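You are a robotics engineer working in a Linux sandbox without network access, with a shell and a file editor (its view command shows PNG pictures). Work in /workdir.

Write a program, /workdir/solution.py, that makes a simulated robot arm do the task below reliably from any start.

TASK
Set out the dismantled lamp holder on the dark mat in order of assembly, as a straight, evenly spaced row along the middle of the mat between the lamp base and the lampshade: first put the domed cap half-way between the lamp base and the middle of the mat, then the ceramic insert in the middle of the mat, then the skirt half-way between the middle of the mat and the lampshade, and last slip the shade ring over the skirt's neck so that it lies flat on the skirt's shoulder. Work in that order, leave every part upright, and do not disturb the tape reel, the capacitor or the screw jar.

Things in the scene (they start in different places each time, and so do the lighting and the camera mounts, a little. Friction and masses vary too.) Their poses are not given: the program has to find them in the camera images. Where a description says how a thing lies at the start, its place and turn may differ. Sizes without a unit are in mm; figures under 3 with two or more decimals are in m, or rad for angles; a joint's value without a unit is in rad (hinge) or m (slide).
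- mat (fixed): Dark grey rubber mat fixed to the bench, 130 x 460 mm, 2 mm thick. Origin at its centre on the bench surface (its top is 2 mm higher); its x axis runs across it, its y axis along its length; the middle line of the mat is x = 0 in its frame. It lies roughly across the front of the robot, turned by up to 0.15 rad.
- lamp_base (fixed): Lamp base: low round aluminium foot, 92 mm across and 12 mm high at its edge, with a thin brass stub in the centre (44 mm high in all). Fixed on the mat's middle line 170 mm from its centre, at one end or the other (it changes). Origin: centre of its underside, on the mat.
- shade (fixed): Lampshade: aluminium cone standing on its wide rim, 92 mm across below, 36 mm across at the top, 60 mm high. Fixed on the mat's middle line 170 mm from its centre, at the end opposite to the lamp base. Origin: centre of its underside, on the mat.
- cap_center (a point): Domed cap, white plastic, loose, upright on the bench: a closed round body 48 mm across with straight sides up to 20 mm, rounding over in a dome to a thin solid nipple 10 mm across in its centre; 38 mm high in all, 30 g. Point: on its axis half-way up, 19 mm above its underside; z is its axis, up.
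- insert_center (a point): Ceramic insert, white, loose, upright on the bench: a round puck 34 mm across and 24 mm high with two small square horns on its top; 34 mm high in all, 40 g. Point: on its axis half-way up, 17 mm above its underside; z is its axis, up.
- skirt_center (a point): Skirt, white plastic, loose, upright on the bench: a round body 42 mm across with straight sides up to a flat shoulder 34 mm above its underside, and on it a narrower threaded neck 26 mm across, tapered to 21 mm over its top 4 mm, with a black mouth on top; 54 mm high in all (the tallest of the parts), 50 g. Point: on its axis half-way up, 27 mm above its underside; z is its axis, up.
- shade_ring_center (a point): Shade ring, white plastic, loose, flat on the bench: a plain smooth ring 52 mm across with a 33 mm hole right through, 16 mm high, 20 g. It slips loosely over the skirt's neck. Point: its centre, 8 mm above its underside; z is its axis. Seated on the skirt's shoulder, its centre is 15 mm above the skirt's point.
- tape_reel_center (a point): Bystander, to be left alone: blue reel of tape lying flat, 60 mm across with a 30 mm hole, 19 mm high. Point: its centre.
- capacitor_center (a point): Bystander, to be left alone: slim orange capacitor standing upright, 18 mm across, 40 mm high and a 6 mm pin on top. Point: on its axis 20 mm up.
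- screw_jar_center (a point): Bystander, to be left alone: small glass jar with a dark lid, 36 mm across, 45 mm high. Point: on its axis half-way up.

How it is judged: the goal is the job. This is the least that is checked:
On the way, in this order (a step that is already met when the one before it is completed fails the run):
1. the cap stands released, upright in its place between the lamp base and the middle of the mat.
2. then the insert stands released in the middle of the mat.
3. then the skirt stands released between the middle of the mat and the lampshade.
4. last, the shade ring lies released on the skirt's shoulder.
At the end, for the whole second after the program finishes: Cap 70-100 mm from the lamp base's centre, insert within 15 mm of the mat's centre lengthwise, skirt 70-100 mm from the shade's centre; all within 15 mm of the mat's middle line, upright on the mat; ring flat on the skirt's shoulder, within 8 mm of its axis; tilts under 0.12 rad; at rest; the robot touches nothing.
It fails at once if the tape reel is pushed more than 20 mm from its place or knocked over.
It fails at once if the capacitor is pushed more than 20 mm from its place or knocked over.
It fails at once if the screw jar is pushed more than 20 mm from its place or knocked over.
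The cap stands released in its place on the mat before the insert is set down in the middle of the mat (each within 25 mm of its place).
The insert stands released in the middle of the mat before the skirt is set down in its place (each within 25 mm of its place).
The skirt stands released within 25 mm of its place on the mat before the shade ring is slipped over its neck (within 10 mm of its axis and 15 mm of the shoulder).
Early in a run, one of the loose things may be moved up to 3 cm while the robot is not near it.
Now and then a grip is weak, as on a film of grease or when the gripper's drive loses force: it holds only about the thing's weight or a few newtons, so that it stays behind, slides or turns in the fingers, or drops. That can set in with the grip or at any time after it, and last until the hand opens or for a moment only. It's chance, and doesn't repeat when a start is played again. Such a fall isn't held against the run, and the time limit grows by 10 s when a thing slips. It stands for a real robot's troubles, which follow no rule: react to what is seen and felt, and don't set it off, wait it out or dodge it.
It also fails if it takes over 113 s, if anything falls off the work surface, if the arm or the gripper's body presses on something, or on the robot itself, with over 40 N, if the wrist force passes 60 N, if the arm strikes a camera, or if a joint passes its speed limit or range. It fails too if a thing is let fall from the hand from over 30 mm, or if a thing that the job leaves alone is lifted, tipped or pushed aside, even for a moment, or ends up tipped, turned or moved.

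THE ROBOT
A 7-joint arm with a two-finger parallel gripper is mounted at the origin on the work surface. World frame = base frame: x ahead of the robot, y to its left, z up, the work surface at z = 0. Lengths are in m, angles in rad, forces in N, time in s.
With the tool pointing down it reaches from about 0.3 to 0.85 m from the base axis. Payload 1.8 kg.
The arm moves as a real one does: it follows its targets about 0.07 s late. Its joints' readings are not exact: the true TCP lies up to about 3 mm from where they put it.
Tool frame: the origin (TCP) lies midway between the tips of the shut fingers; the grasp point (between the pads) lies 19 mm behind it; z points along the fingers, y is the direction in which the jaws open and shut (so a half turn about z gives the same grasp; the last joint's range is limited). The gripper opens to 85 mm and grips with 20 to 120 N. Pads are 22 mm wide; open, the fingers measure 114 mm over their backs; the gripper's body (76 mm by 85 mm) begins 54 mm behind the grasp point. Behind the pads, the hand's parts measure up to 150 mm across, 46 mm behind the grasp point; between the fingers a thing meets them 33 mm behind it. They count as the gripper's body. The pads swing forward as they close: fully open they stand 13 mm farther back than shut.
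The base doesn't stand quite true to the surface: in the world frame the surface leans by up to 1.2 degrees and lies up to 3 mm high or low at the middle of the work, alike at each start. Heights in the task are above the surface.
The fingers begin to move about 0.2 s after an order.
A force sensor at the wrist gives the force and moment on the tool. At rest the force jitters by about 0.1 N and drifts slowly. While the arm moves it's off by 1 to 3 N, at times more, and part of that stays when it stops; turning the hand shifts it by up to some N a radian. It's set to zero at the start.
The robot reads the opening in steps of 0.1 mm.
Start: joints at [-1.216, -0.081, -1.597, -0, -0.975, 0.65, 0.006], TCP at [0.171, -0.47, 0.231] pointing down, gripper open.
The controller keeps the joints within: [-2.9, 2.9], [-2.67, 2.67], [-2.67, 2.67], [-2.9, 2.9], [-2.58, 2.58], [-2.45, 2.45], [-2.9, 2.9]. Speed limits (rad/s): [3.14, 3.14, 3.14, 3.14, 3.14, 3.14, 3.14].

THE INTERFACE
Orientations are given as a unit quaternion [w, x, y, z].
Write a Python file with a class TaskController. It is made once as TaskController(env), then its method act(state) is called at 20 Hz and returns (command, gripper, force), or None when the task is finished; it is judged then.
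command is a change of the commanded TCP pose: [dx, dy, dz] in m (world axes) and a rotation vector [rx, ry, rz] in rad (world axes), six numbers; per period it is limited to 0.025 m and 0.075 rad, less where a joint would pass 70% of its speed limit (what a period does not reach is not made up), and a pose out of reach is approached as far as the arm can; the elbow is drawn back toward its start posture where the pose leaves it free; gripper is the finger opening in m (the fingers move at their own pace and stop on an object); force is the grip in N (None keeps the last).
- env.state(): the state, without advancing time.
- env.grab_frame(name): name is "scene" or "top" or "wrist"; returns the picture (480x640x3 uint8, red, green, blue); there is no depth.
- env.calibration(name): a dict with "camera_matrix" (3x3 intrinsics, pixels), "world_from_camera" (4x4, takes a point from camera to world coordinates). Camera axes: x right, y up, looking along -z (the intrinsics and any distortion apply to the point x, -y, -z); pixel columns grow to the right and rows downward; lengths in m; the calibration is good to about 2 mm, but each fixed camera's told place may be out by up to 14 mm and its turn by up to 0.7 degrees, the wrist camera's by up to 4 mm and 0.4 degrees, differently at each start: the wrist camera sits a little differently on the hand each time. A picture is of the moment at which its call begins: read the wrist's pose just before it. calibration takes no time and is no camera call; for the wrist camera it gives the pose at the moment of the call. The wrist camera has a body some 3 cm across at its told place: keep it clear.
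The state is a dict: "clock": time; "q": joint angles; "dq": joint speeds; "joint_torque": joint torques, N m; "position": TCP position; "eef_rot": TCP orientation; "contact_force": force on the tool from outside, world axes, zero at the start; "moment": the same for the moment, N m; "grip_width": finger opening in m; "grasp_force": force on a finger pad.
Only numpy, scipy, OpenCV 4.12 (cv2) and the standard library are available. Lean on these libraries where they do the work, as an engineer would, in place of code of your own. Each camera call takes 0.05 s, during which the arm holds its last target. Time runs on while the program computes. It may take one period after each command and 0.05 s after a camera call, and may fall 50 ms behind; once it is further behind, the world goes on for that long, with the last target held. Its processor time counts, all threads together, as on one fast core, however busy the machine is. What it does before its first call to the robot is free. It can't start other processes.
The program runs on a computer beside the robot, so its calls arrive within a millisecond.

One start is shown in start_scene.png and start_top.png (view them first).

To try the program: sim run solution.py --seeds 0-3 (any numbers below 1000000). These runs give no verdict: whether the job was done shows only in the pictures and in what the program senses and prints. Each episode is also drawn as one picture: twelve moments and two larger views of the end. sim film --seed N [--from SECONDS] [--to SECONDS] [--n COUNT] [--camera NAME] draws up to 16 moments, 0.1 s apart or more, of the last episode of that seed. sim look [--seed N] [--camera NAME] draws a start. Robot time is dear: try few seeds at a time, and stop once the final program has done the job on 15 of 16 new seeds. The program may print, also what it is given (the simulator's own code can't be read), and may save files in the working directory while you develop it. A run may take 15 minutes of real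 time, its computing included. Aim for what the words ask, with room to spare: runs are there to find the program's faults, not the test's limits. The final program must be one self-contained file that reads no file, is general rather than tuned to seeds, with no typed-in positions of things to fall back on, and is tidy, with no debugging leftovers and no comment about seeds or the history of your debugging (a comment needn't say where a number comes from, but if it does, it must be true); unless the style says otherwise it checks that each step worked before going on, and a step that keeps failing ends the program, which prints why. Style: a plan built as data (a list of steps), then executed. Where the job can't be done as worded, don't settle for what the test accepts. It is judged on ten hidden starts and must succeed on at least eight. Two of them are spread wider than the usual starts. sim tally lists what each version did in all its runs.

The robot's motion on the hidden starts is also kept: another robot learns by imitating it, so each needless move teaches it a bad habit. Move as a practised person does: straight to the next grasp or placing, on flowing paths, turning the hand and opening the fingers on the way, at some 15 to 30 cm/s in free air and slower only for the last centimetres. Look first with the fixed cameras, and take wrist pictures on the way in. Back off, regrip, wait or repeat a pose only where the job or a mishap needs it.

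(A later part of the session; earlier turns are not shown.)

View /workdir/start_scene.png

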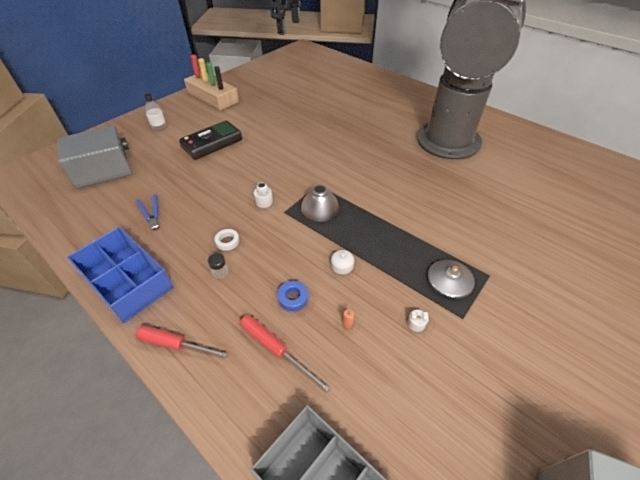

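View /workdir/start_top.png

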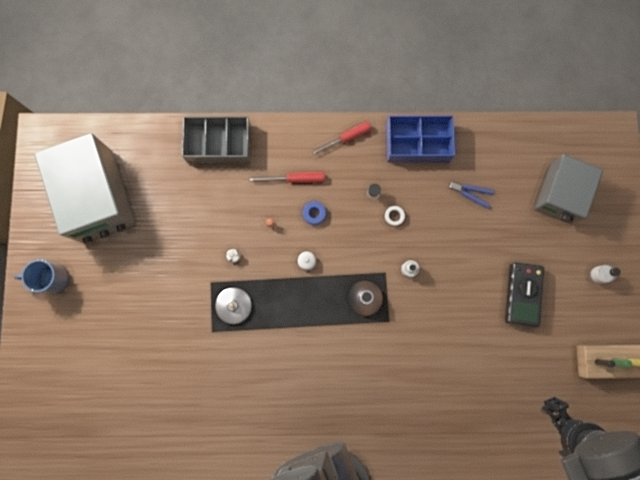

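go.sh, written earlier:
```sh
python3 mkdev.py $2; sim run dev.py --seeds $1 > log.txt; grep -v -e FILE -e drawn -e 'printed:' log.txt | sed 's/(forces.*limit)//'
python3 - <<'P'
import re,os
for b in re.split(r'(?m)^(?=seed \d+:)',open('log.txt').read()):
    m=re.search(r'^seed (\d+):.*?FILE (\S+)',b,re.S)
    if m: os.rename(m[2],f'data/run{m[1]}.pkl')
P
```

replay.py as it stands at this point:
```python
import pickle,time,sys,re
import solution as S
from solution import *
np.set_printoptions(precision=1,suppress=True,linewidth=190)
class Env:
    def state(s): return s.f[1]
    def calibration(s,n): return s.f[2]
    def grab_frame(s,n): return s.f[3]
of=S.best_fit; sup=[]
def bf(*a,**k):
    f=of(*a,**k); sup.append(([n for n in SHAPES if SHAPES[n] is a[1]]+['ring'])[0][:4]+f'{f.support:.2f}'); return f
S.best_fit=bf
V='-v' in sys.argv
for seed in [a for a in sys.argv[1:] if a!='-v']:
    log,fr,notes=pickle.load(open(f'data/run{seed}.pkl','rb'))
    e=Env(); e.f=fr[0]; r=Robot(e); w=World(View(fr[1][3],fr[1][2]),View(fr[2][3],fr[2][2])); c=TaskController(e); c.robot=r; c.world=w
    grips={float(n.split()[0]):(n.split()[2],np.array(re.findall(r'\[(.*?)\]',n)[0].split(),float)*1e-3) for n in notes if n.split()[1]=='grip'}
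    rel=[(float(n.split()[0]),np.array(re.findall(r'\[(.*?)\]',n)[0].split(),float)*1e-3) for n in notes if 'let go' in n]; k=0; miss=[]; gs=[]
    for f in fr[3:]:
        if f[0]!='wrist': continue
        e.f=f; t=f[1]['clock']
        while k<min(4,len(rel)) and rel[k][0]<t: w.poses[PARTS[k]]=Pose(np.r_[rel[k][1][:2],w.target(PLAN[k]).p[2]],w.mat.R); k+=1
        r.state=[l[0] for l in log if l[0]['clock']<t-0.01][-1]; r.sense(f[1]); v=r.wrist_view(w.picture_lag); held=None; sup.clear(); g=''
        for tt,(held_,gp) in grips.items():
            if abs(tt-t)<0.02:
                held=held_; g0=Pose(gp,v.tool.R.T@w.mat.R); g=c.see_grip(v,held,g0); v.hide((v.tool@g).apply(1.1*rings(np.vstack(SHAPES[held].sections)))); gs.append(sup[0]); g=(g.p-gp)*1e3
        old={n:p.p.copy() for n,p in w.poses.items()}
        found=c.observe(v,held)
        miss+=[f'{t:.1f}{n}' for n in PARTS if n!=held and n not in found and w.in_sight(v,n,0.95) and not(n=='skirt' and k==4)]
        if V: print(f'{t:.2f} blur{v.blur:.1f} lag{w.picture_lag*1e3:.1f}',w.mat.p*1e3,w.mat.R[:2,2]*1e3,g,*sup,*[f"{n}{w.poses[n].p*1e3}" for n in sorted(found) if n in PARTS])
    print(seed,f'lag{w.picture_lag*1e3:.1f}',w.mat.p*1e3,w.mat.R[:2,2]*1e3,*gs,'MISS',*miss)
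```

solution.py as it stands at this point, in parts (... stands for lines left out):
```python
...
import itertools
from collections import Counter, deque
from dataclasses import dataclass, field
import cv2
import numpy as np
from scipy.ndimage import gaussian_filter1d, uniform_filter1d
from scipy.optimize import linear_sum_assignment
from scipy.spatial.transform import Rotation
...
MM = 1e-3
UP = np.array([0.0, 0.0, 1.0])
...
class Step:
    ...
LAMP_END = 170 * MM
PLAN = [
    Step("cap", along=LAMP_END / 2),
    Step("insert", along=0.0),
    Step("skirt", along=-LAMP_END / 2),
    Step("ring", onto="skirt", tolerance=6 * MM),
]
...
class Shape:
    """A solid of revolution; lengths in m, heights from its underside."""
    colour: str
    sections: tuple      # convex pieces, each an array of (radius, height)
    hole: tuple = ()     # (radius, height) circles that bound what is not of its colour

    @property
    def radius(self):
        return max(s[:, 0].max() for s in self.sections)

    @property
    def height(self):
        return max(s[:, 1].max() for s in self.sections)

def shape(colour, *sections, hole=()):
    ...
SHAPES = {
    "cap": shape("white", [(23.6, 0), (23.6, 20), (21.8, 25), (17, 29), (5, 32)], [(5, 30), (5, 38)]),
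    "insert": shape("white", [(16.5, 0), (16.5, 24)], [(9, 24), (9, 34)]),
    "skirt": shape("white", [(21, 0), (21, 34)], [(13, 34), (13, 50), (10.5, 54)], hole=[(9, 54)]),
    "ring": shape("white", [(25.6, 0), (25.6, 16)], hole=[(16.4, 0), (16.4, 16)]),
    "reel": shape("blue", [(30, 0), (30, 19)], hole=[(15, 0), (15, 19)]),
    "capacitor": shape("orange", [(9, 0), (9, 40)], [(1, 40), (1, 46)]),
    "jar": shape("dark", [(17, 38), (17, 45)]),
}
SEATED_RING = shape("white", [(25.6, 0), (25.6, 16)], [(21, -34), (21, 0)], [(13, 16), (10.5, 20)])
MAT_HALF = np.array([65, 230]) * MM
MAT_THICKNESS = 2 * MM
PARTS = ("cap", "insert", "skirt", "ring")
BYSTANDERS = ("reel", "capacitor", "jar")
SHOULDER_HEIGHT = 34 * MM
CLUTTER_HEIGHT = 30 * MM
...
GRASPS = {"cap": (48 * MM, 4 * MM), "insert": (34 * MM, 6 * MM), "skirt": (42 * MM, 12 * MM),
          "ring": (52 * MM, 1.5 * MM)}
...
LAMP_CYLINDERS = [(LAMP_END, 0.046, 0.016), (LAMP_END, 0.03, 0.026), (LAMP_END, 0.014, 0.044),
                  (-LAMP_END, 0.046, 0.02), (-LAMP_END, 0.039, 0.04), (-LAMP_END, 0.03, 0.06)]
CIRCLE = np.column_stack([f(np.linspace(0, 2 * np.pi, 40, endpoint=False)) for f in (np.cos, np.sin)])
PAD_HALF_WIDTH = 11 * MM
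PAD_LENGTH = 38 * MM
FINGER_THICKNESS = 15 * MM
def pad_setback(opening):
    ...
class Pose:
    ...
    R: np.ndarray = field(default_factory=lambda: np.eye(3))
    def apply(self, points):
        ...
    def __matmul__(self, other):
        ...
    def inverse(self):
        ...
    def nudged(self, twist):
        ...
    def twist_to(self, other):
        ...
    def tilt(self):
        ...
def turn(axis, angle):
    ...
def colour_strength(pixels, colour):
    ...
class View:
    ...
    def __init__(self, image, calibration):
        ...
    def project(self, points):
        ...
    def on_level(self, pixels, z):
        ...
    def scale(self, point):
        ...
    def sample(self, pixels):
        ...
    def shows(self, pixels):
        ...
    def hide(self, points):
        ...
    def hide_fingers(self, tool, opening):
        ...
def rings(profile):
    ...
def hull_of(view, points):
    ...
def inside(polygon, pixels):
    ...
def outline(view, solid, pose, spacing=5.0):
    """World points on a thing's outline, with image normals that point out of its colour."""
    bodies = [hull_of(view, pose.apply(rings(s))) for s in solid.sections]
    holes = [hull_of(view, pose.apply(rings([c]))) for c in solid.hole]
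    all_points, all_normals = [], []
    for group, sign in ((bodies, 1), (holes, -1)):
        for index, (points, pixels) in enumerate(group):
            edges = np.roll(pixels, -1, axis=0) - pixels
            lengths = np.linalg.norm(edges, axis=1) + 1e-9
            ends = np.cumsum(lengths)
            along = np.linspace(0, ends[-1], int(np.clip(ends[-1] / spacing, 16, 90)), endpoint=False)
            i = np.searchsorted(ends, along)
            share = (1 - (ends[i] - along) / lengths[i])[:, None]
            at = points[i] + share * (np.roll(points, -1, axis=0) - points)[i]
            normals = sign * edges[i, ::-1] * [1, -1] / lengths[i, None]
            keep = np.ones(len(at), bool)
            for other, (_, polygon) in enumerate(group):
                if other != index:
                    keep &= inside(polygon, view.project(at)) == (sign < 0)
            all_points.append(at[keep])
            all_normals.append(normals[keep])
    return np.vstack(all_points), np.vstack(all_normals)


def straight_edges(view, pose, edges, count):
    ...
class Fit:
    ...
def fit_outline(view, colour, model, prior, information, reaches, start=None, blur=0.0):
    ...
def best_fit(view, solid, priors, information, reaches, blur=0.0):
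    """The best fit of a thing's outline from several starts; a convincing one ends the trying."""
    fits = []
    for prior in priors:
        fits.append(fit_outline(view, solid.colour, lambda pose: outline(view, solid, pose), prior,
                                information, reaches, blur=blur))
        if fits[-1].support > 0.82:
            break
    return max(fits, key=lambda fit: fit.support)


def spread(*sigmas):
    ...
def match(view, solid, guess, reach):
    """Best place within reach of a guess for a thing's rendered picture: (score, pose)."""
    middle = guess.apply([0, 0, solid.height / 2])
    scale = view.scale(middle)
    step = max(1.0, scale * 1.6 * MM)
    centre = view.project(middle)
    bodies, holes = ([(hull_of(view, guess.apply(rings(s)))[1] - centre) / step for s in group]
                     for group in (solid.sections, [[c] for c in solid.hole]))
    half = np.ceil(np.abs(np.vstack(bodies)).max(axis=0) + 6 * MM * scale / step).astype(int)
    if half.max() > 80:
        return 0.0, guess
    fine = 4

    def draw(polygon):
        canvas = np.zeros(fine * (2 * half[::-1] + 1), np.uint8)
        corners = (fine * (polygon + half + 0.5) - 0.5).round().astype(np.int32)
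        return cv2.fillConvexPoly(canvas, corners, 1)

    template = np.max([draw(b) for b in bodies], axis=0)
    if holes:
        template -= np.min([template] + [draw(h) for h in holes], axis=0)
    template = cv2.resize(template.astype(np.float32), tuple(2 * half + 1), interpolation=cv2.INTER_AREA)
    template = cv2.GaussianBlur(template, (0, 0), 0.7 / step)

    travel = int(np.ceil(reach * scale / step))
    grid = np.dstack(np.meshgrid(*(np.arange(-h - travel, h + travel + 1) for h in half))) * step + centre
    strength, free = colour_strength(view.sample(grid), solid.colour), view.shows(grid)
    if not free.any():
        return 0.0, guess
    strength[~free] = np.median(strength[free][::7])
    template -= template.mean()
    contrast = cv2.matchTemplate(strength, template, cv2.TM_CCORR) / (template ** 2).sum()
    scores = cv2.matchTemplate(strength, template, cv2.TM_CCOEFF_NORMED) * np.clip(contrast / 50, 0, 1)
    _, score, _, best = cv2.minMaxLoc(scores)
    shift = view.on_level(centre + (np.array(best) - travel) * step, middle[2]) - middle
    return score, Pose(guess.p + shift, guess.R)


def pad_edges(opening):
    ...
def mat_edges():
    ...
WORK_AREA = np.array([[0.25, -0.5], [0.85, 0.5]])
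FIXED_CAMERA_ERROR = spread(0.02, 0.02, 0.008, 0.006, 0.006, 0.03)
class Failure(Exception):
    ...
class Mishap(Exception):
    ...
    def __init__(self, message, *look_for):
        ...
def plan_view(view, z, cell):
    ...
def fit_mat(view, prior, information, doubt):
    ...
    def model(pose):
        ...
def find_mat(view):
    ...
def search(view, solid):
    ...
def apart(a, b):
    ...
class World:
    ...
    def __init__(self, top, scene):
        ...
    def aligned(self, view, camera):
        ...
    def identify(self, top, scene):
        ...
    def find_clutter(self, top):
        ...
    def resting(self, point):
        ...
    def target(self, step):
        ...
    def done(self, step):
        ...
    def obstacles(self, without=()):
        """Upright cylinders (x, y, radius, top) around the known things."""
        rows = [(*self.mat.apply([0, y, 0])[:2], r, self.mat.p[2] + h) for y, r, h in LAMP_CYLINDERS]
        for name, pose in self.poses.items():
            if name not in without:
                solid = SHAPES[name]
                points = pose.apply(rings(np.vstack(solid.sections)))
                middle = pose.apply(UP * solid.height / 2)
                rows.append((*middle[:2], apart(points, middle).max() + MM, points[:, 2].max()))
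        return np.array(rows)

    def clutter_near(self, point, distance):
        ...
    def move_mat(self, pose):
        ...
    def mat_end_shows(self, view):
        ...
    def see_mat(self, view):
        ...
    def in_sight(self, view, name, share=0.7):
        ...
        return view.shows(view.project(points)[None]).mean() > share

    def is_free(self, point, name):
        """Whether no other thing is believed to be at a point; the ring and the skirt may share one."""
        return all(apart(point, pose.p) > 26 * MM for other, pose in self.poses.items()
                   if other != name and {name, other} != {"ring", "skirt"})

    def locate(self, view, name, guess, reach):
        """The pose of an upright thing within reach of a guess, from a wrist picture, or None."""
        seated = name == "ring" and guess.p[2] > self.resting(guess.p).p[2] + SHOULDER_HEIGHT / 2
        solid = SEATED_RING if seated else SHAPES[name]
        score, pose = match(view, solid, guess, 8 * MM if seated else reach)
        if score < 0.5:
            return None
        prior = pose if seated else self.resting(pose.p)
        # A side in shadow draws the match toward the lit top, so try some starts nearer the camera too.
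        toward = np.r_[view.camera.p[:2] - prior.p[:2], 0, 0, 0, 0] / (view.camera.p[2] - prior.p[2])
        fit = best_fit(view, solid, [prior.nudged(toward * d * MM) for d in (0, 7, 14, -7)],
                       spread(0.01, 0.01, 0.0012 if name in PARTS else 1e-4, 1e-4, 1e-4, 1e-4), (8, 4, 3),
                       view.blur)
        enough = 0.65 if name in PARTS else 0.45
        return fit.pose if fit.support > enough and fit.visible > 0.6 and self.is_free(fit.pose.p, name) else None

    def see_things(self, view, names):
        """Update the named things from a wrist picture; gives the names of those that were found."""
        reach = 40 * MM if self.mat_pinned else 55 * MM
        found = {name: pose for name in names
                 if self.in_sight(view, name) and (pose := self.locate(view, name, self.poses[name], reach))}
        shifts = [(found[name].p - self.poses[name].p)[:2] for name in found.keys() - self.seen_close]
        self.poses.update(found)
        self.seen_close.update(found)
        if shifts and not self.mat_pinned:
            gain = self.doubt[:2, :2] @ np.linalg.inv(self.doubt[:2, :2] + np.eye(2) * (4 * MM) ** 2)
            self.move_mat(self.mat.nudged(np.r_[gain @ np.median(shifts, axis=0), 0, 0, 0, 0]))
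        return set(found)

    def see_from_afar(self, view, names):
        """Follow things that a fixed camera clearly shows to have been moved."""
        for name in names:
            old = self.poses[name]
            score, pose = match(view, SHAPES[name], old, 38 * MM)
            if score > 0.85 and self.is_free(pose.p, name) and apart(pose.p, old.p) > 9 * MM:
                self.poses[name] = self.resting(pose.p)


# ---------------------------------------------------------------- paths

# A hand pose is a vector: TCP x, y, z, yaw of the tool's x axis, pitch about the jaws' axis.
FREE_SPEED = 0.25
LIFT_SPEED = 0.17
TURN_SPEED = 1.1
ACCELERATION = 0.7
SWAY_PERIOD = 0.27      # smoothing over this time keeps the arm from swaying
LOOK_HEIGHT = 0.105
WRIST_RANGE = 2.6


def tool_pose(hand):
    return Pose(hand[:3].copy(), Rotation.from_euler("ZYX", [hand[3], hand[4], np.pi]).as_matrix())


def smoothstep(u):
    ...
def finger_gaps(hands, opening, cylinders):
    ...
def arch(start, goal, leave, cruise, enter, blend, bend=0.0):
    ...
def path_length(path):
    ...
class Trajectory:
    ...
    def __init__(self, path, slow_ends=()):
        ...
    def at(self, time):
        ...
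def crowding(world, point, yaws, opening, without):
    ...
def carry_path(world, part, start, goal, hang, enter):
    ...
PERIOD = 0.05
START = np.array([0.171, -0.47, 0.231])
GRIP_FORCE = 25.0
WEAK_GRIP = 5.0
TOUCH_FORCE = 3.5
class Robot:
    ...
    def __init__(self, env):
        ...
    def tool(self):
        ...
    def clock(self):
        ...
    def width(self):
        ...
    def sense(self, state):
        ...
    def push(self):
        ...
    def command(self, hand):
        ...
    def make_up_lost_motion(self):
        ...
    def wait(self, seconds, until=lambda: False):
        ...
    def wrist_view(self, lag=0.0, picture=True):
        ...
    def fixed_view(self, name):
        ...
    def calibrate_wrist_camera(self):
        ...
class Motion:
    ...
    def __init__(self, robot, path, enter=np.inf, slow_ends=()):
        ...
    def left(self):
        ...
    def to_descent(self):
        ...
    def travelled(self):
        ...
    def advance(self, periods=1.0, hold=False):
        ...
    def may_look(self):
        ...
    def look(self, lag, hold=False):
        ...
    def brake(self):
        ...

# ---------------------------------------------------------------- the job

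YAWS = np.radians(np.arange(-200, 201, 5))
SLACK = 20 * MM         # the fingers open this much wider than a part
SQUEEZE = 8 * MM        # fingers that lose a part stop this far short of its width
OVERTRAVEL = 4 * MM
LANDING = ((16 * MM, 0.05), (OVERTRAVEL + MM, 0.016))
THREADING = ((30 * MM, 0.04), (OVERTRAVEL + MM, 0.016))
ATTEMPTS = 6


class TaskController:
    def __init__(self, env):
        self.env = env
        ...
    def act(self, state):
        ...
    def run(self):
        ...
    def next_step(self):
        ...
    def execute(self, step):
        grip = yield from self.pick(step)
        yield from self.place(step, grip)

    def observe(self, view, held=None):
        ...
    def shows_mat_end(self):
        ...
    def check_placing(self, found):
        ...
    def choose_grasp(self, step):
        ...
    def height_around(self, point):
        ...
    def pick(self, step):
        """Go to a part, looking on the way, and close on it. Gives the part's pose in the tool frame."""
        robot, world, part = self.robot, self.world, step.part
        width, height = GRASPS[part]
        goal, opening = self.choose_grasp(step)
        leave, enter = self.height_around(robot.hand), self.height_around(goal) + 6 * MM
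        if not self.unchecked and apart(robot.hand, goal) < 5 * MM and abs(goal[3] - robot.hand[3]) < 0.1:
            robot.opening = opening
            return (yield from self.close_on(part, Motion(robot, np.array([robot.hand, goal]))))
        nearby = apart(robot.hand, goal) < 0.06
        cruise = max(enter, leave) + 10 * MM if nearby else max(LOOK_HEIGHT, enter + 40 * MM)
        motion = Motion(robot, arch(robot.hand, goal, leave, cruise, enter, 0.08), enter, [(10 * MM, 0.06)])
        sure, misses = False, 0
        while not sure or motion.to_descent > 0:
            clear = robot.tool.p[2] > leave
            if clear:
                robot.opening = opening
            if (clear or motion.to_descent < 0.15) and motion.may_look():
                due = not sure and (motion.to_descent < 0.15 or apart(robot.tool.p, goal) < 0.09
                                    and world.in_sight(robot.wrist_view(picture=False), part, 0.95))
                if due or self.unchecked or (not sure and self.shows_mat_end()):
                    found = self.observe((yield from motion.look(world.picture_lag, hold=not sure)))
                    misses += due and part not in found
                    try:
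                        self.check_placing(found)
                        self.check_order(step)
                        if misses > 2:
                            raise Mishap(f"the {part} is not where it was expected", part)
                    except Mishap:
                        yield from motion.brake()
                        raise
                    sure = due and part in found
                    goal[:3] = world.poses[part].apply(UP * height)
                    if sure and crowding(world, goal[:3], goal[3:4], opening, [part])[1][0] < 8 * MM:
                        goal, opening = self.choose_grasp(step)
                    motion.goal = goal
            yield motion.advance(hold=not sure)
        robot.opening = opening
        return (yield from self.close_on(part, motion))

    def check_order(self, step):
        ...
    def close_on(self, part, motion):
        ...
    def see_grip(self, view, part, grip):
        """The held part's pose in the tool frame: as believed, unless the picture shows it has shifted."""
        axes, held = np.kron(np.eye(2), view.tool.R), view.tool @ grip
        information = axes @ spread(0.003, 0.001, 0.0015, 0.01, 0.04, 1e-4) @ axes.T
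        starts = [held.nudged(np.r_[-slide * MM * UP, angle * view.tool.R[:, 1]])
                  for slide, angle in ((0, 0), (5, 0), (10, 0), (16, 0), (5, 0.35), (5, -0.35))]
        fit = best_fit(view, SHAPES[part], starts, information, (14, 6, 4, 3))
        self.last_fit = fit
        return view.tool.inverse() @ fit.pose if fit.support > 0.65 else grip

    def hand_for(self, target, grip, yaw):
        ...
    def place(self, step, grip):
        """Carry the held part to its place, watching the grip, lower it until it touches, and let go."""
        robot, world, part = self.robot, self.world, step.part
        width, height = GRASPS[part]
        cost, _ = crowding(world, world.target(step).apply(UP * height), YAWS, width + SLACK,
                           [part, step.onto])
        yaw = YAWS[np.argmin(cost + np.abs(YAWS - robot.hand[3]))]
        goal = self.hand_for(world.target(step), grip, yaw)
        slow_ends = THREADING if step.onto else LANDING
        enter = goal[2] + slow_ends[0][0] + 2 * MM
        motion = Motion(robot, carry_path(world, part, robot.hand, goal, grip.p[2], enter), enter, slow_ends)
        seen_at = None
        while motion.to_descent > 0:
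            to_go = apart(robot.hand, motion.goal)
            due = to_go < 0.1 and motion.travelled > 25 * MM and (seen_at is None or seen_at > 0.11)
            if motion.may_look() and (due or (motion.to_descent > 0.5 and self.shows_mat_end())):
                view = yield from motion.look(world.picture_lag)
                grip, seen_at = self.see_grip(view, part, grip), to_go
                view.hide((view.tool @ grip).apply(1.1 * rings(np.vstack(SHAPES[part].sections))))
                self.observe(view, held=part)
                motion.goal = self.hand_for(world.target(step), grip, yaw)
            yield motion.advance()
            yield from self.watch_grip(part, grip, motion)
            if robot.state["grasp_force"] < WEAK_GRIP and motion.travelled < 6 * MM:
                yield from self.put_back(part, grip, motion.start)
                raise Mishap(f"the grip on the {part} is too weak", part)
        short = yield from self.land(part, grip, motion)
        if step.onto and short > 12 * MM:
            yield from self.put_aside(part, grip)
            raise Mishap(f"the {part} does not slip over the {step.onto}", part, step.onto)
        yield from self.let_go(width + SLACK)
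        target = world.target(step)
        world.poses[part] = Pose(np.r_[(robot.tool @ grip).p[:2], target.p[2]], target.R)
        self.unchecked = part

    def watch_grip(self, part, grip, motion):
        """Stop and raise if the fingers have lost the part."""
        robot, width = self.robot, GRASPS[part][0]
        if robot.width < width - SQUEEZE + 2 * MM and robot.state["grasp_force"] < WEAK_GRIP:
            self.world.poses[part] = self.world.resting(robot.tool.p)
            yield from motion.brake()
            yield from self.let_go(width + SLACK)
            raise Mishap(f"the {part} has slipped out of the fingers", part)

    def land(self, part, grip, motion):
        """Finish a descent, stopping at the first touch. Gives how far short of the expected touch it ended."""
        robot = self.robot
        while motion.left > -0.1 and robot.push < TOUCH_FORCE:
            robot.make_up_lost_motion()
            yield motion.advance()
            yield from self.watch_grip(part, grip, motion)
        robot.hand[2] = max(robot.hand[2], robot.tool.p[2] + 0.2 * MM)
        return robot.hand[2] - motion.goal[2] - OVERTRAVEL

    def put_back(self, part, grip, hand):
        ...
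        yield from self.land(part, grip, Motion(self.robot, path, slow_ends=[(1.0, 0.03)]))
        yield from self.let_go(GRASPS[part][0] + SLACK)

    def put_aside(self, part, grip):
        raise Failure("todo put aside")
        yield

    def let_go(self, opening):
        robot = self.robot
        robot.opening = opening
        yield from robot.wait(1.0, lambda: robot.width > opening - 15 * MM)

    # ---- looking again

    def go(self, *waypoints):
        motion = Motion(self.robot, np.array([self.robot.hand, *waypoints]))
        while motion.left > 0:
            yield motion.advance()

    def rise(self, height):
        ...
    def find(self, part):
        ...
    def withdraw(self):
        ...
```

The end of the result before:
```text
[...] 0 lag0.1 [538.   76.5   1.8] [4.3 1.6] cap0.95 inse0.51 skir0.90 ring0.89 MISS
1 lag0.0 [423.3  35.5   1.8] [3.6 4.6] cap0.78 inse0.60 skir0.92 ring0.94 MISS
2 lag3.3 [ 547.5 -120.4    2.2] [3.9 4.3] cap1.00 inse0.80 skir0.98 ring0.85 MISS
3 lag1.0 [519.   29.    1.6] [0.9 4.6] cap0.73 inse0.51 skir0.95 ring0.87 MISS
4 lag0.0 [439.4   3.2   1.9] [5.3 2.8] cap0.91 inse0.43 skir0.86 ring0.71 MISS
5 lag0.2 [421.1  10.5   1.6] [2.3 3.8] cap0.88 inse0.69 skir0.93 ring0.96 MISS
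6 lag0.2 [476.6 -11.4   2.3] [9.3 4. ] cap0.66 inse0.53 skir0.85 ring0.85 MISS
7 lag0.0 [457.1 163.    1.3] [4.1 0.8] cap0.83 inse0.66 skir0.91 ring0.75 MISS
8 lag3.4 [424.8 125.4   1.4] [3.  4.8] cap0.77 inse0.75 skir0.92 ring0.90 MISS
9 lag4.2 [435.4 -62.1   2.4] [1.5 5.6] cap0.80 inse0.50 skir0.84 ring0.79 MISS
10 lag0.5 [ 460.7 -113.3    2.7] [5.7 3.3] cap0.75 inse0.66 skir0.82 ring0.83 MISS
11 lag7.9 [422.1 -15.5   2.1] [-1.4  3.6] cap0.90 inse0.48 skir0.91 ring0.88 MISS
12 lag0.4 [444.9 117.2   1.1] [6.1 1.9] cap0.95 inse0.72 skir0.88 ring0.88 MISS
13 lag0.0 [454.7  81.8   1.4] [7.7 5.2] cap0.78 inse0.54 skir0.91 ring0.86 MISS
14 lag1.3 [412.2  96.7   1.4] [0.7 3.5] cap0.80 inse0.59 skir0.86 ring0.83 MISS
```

```bash
cd /workdir; cat > t7.py <<'E'
import sys,solution as S,numpy as np,re,io,contextlib
k=float(sys.argv[1]); oc=S.colour_strength; ofit=S.fit_outline
def cs(p,c):
    if c!='pale': return oc(p,c)
    r,g,b=np.moveaxis(p.astype(np.float32),-1,0)
    return oc(p,'white')*float(sys.argv[2])+k*np.clip(1-np.abs(r-b)/(0.4*r+8),0,1)
S.colour_strength=cs
S.fit_outline=lambda v,c,*a,**kw: ofit(v,'pale' if c=='white' else c,*a,**kw)
sys.argv=sys.argv[:3]; a=sys.argv[:]; w=float(a[2])
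src=open('replay.py').read().replace("sys.argv[1:]","[str(i) for i in range(16)]").replace("'-v' in sys.argv","True")
o=io.StringIO()
with contextlib.redirect_stdout(o): exec(src)
t=o.getvalue(); H={}; B={}; D={}
for l in t.splitlines():
    if 'blur' not in l: continue
    br=re.findall(r'\[(.*?)\]',l); f=re.findall(r' (cap|inse|skir|ring)(\d\.\d\d)',l)
    m=re.search(r'\] \[.*?\] \[(.*?)\] ',l)
    if m: H.setdefault(f[0][0],[]).append(float(f[0][1])); D.setdefault(f[0][0],[]).append(np.array(m[1].split(),float)); f=f[1:]
    for n,x in f: B.setdefault(n,[]).append(float(x))
print(a[1:],re.findall('MISS (.+)',t))
for n in H: print(' ',n,'held',np.percentile(H[n],[0,20,50]).round(2).tolist(),'d',np.mean(D[n],0),np.std(D[n],0),'bench',np.percentile(B[n],[0,10,50]).round(2).tolist())
E
export OMP_NUM_THREADS=1; (python3 t7.py 0 1 > a1 & python3 t7.py 80 0.7 > a2 & python3 t7.py 150 0.6 > a3 & python3 t7.py 200 0.4 > a4; wait); cat a1 a2 a3 a4; rm a1 a2 a3 a4
```

```text
['0', '1'] []
  cap held [0.66, 0.76, 0.8] d [0.2 0.2 0.2] [1.2 0.1 1.4] bench [0.86, 0.94, 1.0]
  inse held [0.44, 0.51, 0.56] d [-0.   0.1 -0. ] [0.3 0.2 0.4] bench [0.57, 0.82, 0.87]
  skir held [0.82, 0.86, 0.9] d [ 0.   0.2 -1.5] [0.8 0.2 0.8] bench [0.77, 0.9, 0.99]
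  ring held [0.68, 0.83, 0.87] d [-0.8  0.2  1.3] [1.  0.2 1.9] bench [0.73, 0.8, 0.9]
['80', '0.7'] []
  cap held [0.51, 0.62, 0.76] d [ 0.4  0.1 -0.2] [0.6 0.1 0.7] bench [0.83, 0.92, 1.0]
  inse held [0.29, 0.33, 0.46] d [-0.1  0.1  0.2] [0.5 0.2 0.7] bench [0.54, 0.74, 0.86]
  skir held [0.75, 0.82, 0.86] d [-0.   0.3 -1.5] [0.7 0.2 0.7] bench [0.76, 0.88, 0.98]
  ring held [0.61, 0.76, 0.82] d [-1.1  0.2  1.5] [1.  0.2 1.9] bench [0.72, 0.8, 0.9]
['150', '0.6'] ['8.6insert', '21.9insert', '9.9insert 10.3insert']
  cap held [0.47, 0.57, 0.7] d [ 0.4  0.1 -0.2] [0.6 0.1 0.7] bench [0.81, 0.92, 1.0]
  inse held [0.28, 0.31, 0.48] d [0.  0.  0.1] [0.2 0.1 0.2] bench [0.54, 0.72, 0.85]
  skir held [0.74, 0.79, 0.84] d [-0.1  0.3 -1.3] [0.8 0.2 0.7] bench [0.73, 0.86, 0.98]
  ring held [0.55, 0.72, 0.8] d [-1.   0.2  1.4] [1.  0.2 1.6] bench [0.7, 0.8, 0.9]
['200', '0.4'] ['8.6insert', '8.8insert', '8.0insert', '21.9insert', '3.8cap 9.3insert', '5.5insert', '8.8insert', '3.6cap 3.6skirt 9.9insert 10.3insert 26.4insert']
  cap held [0.45, 0.49, 0.57] d [ 0.2  0.  -0.1] [0.5 0.1 0.6] bench [0.57, 0.82, 0.94]
  inse held [0.26, 0.29, 0.34] d [-0.   0.   0.1] [0.1 0.1 0.2] bench [0.48, 0.57, 0.79]
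  skir held [0.7, 0.73, 0.75] d [-0.   0.3 -1.3] [0.9 0.2 1.1] bench [0.53, 0.74, 0.92]
  ring held [0.5, 0.64, 0.72] d [-0.9  0.2  1.6] [1.1 0.2 1.9] bench [0.69, 0.78, 0.87]
```

```bash
cd /workdir; python3 - <<'E'
exec(open('ed.py').read())
rep('''    """The best fit of a thing's outline from several starts; a convincing one ends the trying."""''','''    """The best fit of a thing's outline from several starts, of which the first is the likeliest."""''')
rep('''    return max(fits, key=lambda fit: fit.support)
''','''    return max(fits, key=lambda fit: fit.support + 0.06 * (fit is fits[0]))
''')
# the mouth of a lying part
rep('''    holes = [hull_of(view, pose.apply(rings([c]))) for c in solid.hole]
''','''    holes = [hull_of(view, pose.apply(rings([c]))) for c in solid.hole if pose.tilt < 1]
''')
rep('[[c] for c in solid.hole]','[[c] for c in solid.hole if guess.tilt < 1]')
rep('''    @property
    def radius(self):''','''    @property
    def surface(self):
        return rings(np.vstack(self.sections))

    @property
    def radius(self):''')
rep('rings(np.vstack(solid.sections))','solid.surface'); rep('rings(np.vstack(SHAPES[part].sections))','SHAPES[part].surface')
between('    def locate(self','    def see_things','''    def locate(self, view, name, guess, reach, enough=0.65):
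        """The pose of an upright thing within reach of a guess, from a wrist picture, or None."""
        seated = name == "ring" and guess.p[2] > self.resting(guess.p).p[2] + SHOULDER_HEIGHT / 2
        solid = SEATED_RING if seated else SHAPES[name]
        score, pose = match(view, solid, guess, 8 * MM if seated else reach)
        if apart(pose.p, guess.p) > 20 * MM:
            score, pose = match(view, solid, pose, 8 * MM)
        if score < 0.5:
            return None
        prior = pose if seated else self.resting(pose.p)
        # A side in shadow draws the match toward the lit top, so try some starts nearer the camera too.
        toward = np.r_[view.camera.p[:2] - prior.p[:2], 0, 0, 0, 0] / (view.camera.p[2] - prior.p[2])
        information = spread(0.01, 0.01, 1.2 * MM if name in PARTS else 1e-4, 1e-4, 1e-4, 1e-4)
        fit = best_fit(view, solid, [prior.nudged(toward * d * MM) for d in (0, 7, 14, -7)], information,
                       (8, 4, 3), view.blur)
        good = fit.support > (enough if name in PARTS else 0.45) and fit.visible > 0.6
        return fit.pose if good and self.is_free(fit.pose.p, name) else None

    def lying(self, name, middle, heading):
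        """The pose of a part that lies on its side, its top toward a heading."""
        solid, R = SHAPES[name], turn("z", heading) @ turn("y", np.pi / 2)
        return Pose(self.resting(middle).p + solid.radius * UP - R[:, 2] * solid.height / 2, R)

    def locate_lying(self, view, name, point, reach):
        """The pose of a part that lies on its side within reach of a point, or None."""
        solid = SHAPES[name]
        headings = np.linspace(0, 2 * np.pi, 18, endpoint=False)
        _, pose = max((match(view, solid, self.lying(name, point, h), reach) for h in headings[::2]),
                      key=lambda m: m[0])
        point = pose.apply(UP * solid.height / 2)
        matches = sorted((match(view, solid, self.lying(name, point, h), 12 * MM) for h in headings),
                         key=lambda m: -m[0])
        fits = [best_fit(view, solid, [pose], spread(0.01, 0.01, 0.001, 1e-4, 1e-4, 0.3), (12, 8, 4, 3))
                for score, pose in matches[:6] if score > 0.5]
        best = max(fits, key=lambda fit: fit.support, default=None)
        return best.pose if best and best.support > 0.6 else None

    def spot(self, view, part, reach):
        """Look in a wrist picture for a part that may have fallen; gives whether it was found."""
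        last = self.resting(self.poses[part].p)
        step = next(step for step in PLAN if step.part == part)
        pose = step.onto and self.locate(view, part, self.target(step), reach)
        if not pose:
            for name in self.see_things(view, self.poses.keys() - {part}):
                view.hide(self.poses[name].apply(SHAPES[name].surface))
            for y, radius, height in LAMP_CYLINDERS:
                view.hide(self.mat.apply(rings([(0.8 * radius, 0), (0.8 * radius, height)]) + [0, y, 0]))
            pose = (self.locate(view, part, last, reach, enough=0.8)
                    or (part != "ring" and self.locate_lying(view, part, last.p, reach))
                    or self.locate(view, part, last, reach))
        if pose:
            self.poses[part] = pose
        return bool(pose)

    def spot_from_afar(self, view, part):
        """Take the best match of a part that is not another known thing for its place."""
        lamps = [self.mat.apply([0, y, 0]) for y in (LAMP_END, -LAMP_END)]
        for name, pose in self.poses.items():
            if name != part:
                view.hide(pose.apply(1.2 * SHAPES[name].surface))
        for lamp in lamps:
            view.hide(lamp + rings([(48 * MM, 0), (20 * MM, 60 * MM)]))
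        score, pose = max(search(view, SHAPES[part]), key=lambda m: m[0])
        if score < 0.5:
            raise Failure(f"the {part} is nowhere to be seen")
        self.poses[part] = self.resting(pose.p)

''')
between('    def see_from_afar','# ---------------------------------------------------------------- paths','''    def see_from_afar(self, view, names):
        """Follow things that a fixed camera clearly shows to have been moved; gives those it shows at all."""
        found = set()
        for name in names:
            old = self.poses[name]
            score, pose = match(view, SHAPES[name], old, 38 * MM)
            if score > 0.6 and apart(pose.p, old.p) < 9 * MM:
                found.add(name)
            elif score > 0.85 and old.tilt < 0.12 and self.is_free(pose.p, name):
                found.add(name)
                self.poses[name] = self.resting(pose.p)
        return found


''')
rep('''        self.last_fit = fit
        return view.tool.inverse() @ fit.pose if fit.support > 0.65 else grip
''','''        self.last_fit = fit
        shifted = np.linalg.norm(held.twist_to(fit.pose) * [1, 1, 1, 0.03, 0.03, 0]) > 5 * MM
        return view.tool.inverse() @ fit.pose if fit.support > 0.65 and (shifted or part == "ring") else grip
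''')
between('    def land(self','    def let_go(','''    def land(self, part, motion, lowest):
        """Finish a descent, creeping on until the part touches or the TCP is down at `lowest`."""
        robot = self.robot
        while robot.push < TOUCH_FORCE and (motion.left > 0 or robot.tool.p[2] > lowest + 1.5 * MM):
            if motion.left < 0.15:
                motion.goal[2] -= CREEP_SPEED * PERIOD
            robot.make_up_lost_motion()
            yield motion.advance()
            yield from self.watch_grip(part, motion)
        robot.hand[2] = max(robot.hand[2], robot.tool.p[2] + 0.2 * MM)

    def put_back(self, part, hand):
        """Lower a part that has only just been lifted, and let go of it."""
        motion = Motion(self.robot, np.array([self.robot.hand, hand]), slow_ends=[(1.0, 0.03)])
        yield from self.land(part, motion, hand[2] - MM)
        yield from self.let_go(GRASPS[part][0] + SLACK)

    def set_aside(self, part, grip, pitch=None):
        """Set the held part down on a free spot of the bench."""
        raise Failure("todo")
        yield

''')
rep('self.watch_grip(part, grip, motion)','self.watch_grip(part, motion)'); rep('def watch_grip(self, part, grip, motion)','def watch_grip(self, part, motion)')
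rep('self.put_back(part, grip, motion.start)','self.put_back(part, motion.start)')
rep('''        short = yield from self.land(part, grip, motion)
        if step.onto and short > 12 * MM:
            yield from self.put_aside(part, grip)
''','''        yield from self.land(part, motion, world.target(step).p[2] + height - OVERTRAVEL)
        if step.onto and (robot.tool @ grip).p[2] > world.target(step).p[2] + 12 * MM:
            yield from self.set_aside(part, grip)
''')
rep('''LANDING = ((16 * MM, 0.05), (OVERTRAVEL + MM, 0.016))
THREADING = ((30 * MM, 0.04), (OVERTRAVEL + MM, 0.016))''','''CREEP_SPEED = 0.016
LANDING = ((16 * MM, 0.05), (OVERTRAVEL + MM, CREEP_SPEED))
THREADING = ((30 * MM, 0.04), (OVERTRAVEL + MM, CREEP_SPEED))''')
rep('''raise Mishap(f"the {part} has slipped out of the fingers", part)''','''raise Mishap(f"the {part} has slipped out of the fingers", part)''')
rep('''enter, 0.08), enter, [(10 * MM, 0.06)])''','''enter, 0.08), enter,
                        [(cruise - goal[2] + 0.04, LOOK_SPEED), (10 * MM, 0.06)])''')
rep('apart(robot.tool.p, goal) < 0.09\n','apart(robot.tool.p, goal) < 0.06\n')
rep('LIFT_SPEED = 0.17\n','LIFT_SPEED = 0.17\nLOOK_SPEED = 0.16\n')
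between('    def go(self',None,'''    def follow(self, path):
        motion = Motion(self.robot, path)
        while motion.left > 0:
            yield motion.advance()

    def rise(self, height):
        hand = self.robot.hand
        if hand[2] < height:
            yield from self.follow(np.array([hand, np.r_[hand[:2], height, hand[3:]]]))

    def hover_over(self, point):
        hand = self.robot.hand
        azimuth = np.arctan2(point[1], point[0])
        goal = np.r_[point[:2], SEARCH_HEIGHT, np.clip(hand[3], azimuth - 2, azimuth + 2), 0]
        yield from self.follow(arch(hand, goal, self.height_around(hand), SEARCH_HEIGHT, SEARCH_HEIGHT, 0.08))

    def find(self, part):
        """Look for a part: from where the hand is, from above its last place, then with the top camera."""
        robot, world = self.robot, self.world
        yield from robot.wait(0.15)
        if robot.hand[4] == 0 and world.spot(robot.wrist_view(), part, 0.05):
            return
        for attempt in range(3):
            if attempt:
                side = -np.sign(world.poses[part].p[1]) or 1.0
                yield from self.hover_over(np.array([0.25, 0.35 * side]))
                world.spot_from_afar(world.aligned(robot.fixed_view("top"), "top"), part)
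            yield from self.hover_over(world.poses[part].p)
            if world.spot(robot.wrist_view(), part, 0.13):
                return
        raise Failure(f"the {part} is not found standing or lying on the bench")

    def withdraw(self):
        """Lift the hand clear and check the finished row."""
        robot, world = self.robot, self.world
        yield from self.rise(0.11)
        bare = [step.part for step in PLAN if not step.onto and all(step.part != s.onto for s in PLAN)]
        found = world.see_from_afar(world.aligned(robot.fixed_view("scene"), "scene"), bare)
        found |= self.observe(robot.wrist_view())
        self.check_placing(found)
        if missing := [part for part in bare if part not in found]:
            raise Mishap("a part of the row is not seen in its place", *missing)
''')
rep('LOOK_HEIGHT = 0.105\n','LOOK_HEIGHT = 0.105\nSEARCH_HEIGHT = 0.15\n')
rep('''        grip = yield from self.pick(step)
''','''        if self.world.poses[step.part].tilt > 1:
            raise Failure("lying")
        grip = yield from self.pick(step)
''')
save()
E
cat > drop.py <<'E'

_Dev=TaskController
class TaskController(_Dev):
    """opens the fingers once per part in mid-carry, as a stand-in for a failing grip"""
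    def __init__(s,env):
        super().__init__(env); s.dropped=set(); s.force=0; s.rng=np.random.default_rng()
        s.when={p:s.rng.uniform(0.15,0.8) for p in PARTS}
    def watch_grip(s,part,motion):
        d=apart(motion.start,motion.goal)
        if part not in s.dropped and d>0.03 and motion.travelled>s.when[part]*d:
            s.dropped.add(part); s.force=2; print('DROP',part,'t%.1f'%s.robot.clock,s.robot.tool.p*1e3)
        yield from super().watch_grip(part,motion)
    def find(s,part):
        yield from super().find(part); p=s.world.poses[part]; print('  found',part,'t%.1f'%s.robot.clock,p.p*1e3,'tilt %.2f'%p.tilt, p.R[:,2]*10)
    def act(s,st):
        r=super().act(st)
        if r and s.force: s.force-=1; return r[0],0.085,r[2]
        return r
E
bash go.sh 20-23 drop.py
```

```text
seed 20: ran (35.38 s, 0.18 s of it while the program computed)
  peaks : {'wrist_N': 18.41, 'joint_speed': 0.44}
    DROP cap t4.8 [ 495.9 -145.8   49.9]
    DROP insert t9.4 [581.5  29.   39.8]
    10.3 s: the insert has slipped out of the fingers
      found insert t10.5 [529.1  -1.5  -0. ] tilt 0.00 [ 0.  0. 10.]
    DROP skirt t18.1 [629.5 111.   40.6]
    19.0 s: the skirt has slipped out of the fingers
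      found skirt t19.2 [528.5  24.3  -1.2] tilt 0.00 [ 0.  0. 10.]
    DROP ring t27.0 [485.6 -33.   85.1]
    27.9 s: the ring has slipped out of the fingers
      found ring t28.1 [502.7 -11.4   1. ] tilt 0.01 [ 0.1  0.  10. ]
    done: the row is laid out and the ring is seated
    END cap[-7.  89.2 -0.1] insert[-0.8  0.5  0.1] skirt[ -0.6 -84.6  -0.4] ring[ -1.1 -84.8  33.3]
seed 21: stopped at 20.31 s: the force at the wrist passed 60 N (20.31 s, 0.19 s of it while the program computed)
  peaks : {'wrist_N': 61.85, 'joint_speed': 0.4}
    DROP cap t5.1 [ 516.9 -194.9   76.6]
    6.1 s: the cap has slipped out of the fingers
      found cap t7.6 [ 531.6 -128.3   -0.3] tilt 0.00 [ 0. -0. 10.]
    DROP insert t15.6 [515.6  -9.6  38.5]
    DROP skirt t19.7 [550.5  14.7  60.4]
seed 22: ran (45.18 s, 0.23 s of it while the program computed)
  peaks : {'wrist_N': 10.59, 'joint_speed': 0.37}
    DROP cap t7.2 [609.1 115.7  62.1]
    8.1 s: the cap has slipped out of the fingers
      found cap t9.5 [610.1  46.2  -1.4] tilt 0.00 [-0.  0. 10.]
    DROP insert t16.6 [634.5 -32.3  38.6]
    17.5 s: the insert has slipped out of the fingers
      found insert t17.6 [604.2  27.7  -0.2] tilt 0.01 [ 0.1  0.  10. ]
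    DROP skirt t26.3 [586.2  12.6  74.2]
    27.2 s: the skirt has slipped out of the fingers
      found skirt t28.7 [532.   81.8   2.3] tilt 0.01 [ 0.1  0.  10. ]
    DROP ring t35.7 [583.7 109.7  82. ]
    36.6 s: the ring has slipped out of the fingers
      found ring t38.0 [575.6 104.9  -0.6] tilt 0.01 [ 0.1  0.1 10. ]
    done: the row is laid out and the ring is seated
    END cap[-0.1 85.1 -0. ] insert[-0.5  0.5  0.3] skirt[  1.  -85.8  -0.2] ring[  0.6 -85.3  32.7]
seed 23: ran (25.87 s, 0.17 s of it while the program computed)
  peaks : {'wrist_N': 19.28, 'joint_speed': 0.27}
    DROP cap t6.8 [541.3 -18.1  92.6]
    7.7 s: the cap has slipped out of the fingers
      found cap t7.8 [515.4 -99.5   2.1] tilt 0.00 [-0. -0. 10.]
    DROP insert t15.8 [573.1 -68.6  42.7]
    16.7 s: the row is not as it was thought to be
    DROP skirt t23.4 [624.4 -50.1  45.5]
    24.4 s: the skirt has slipped out of the fingers
      found skirt t24.5 [562.9 -26.7  23.4] tilt 1.57 [-9.9 -1.7  0. ]
    stopped: lying
    END cap[-0.1 86.8 -0.1] insert[-0.1  0.9 -0.6] skirt[-58.2 -75.2  20.7] ring[-147.6   71.6   -2.5]
4 run
```

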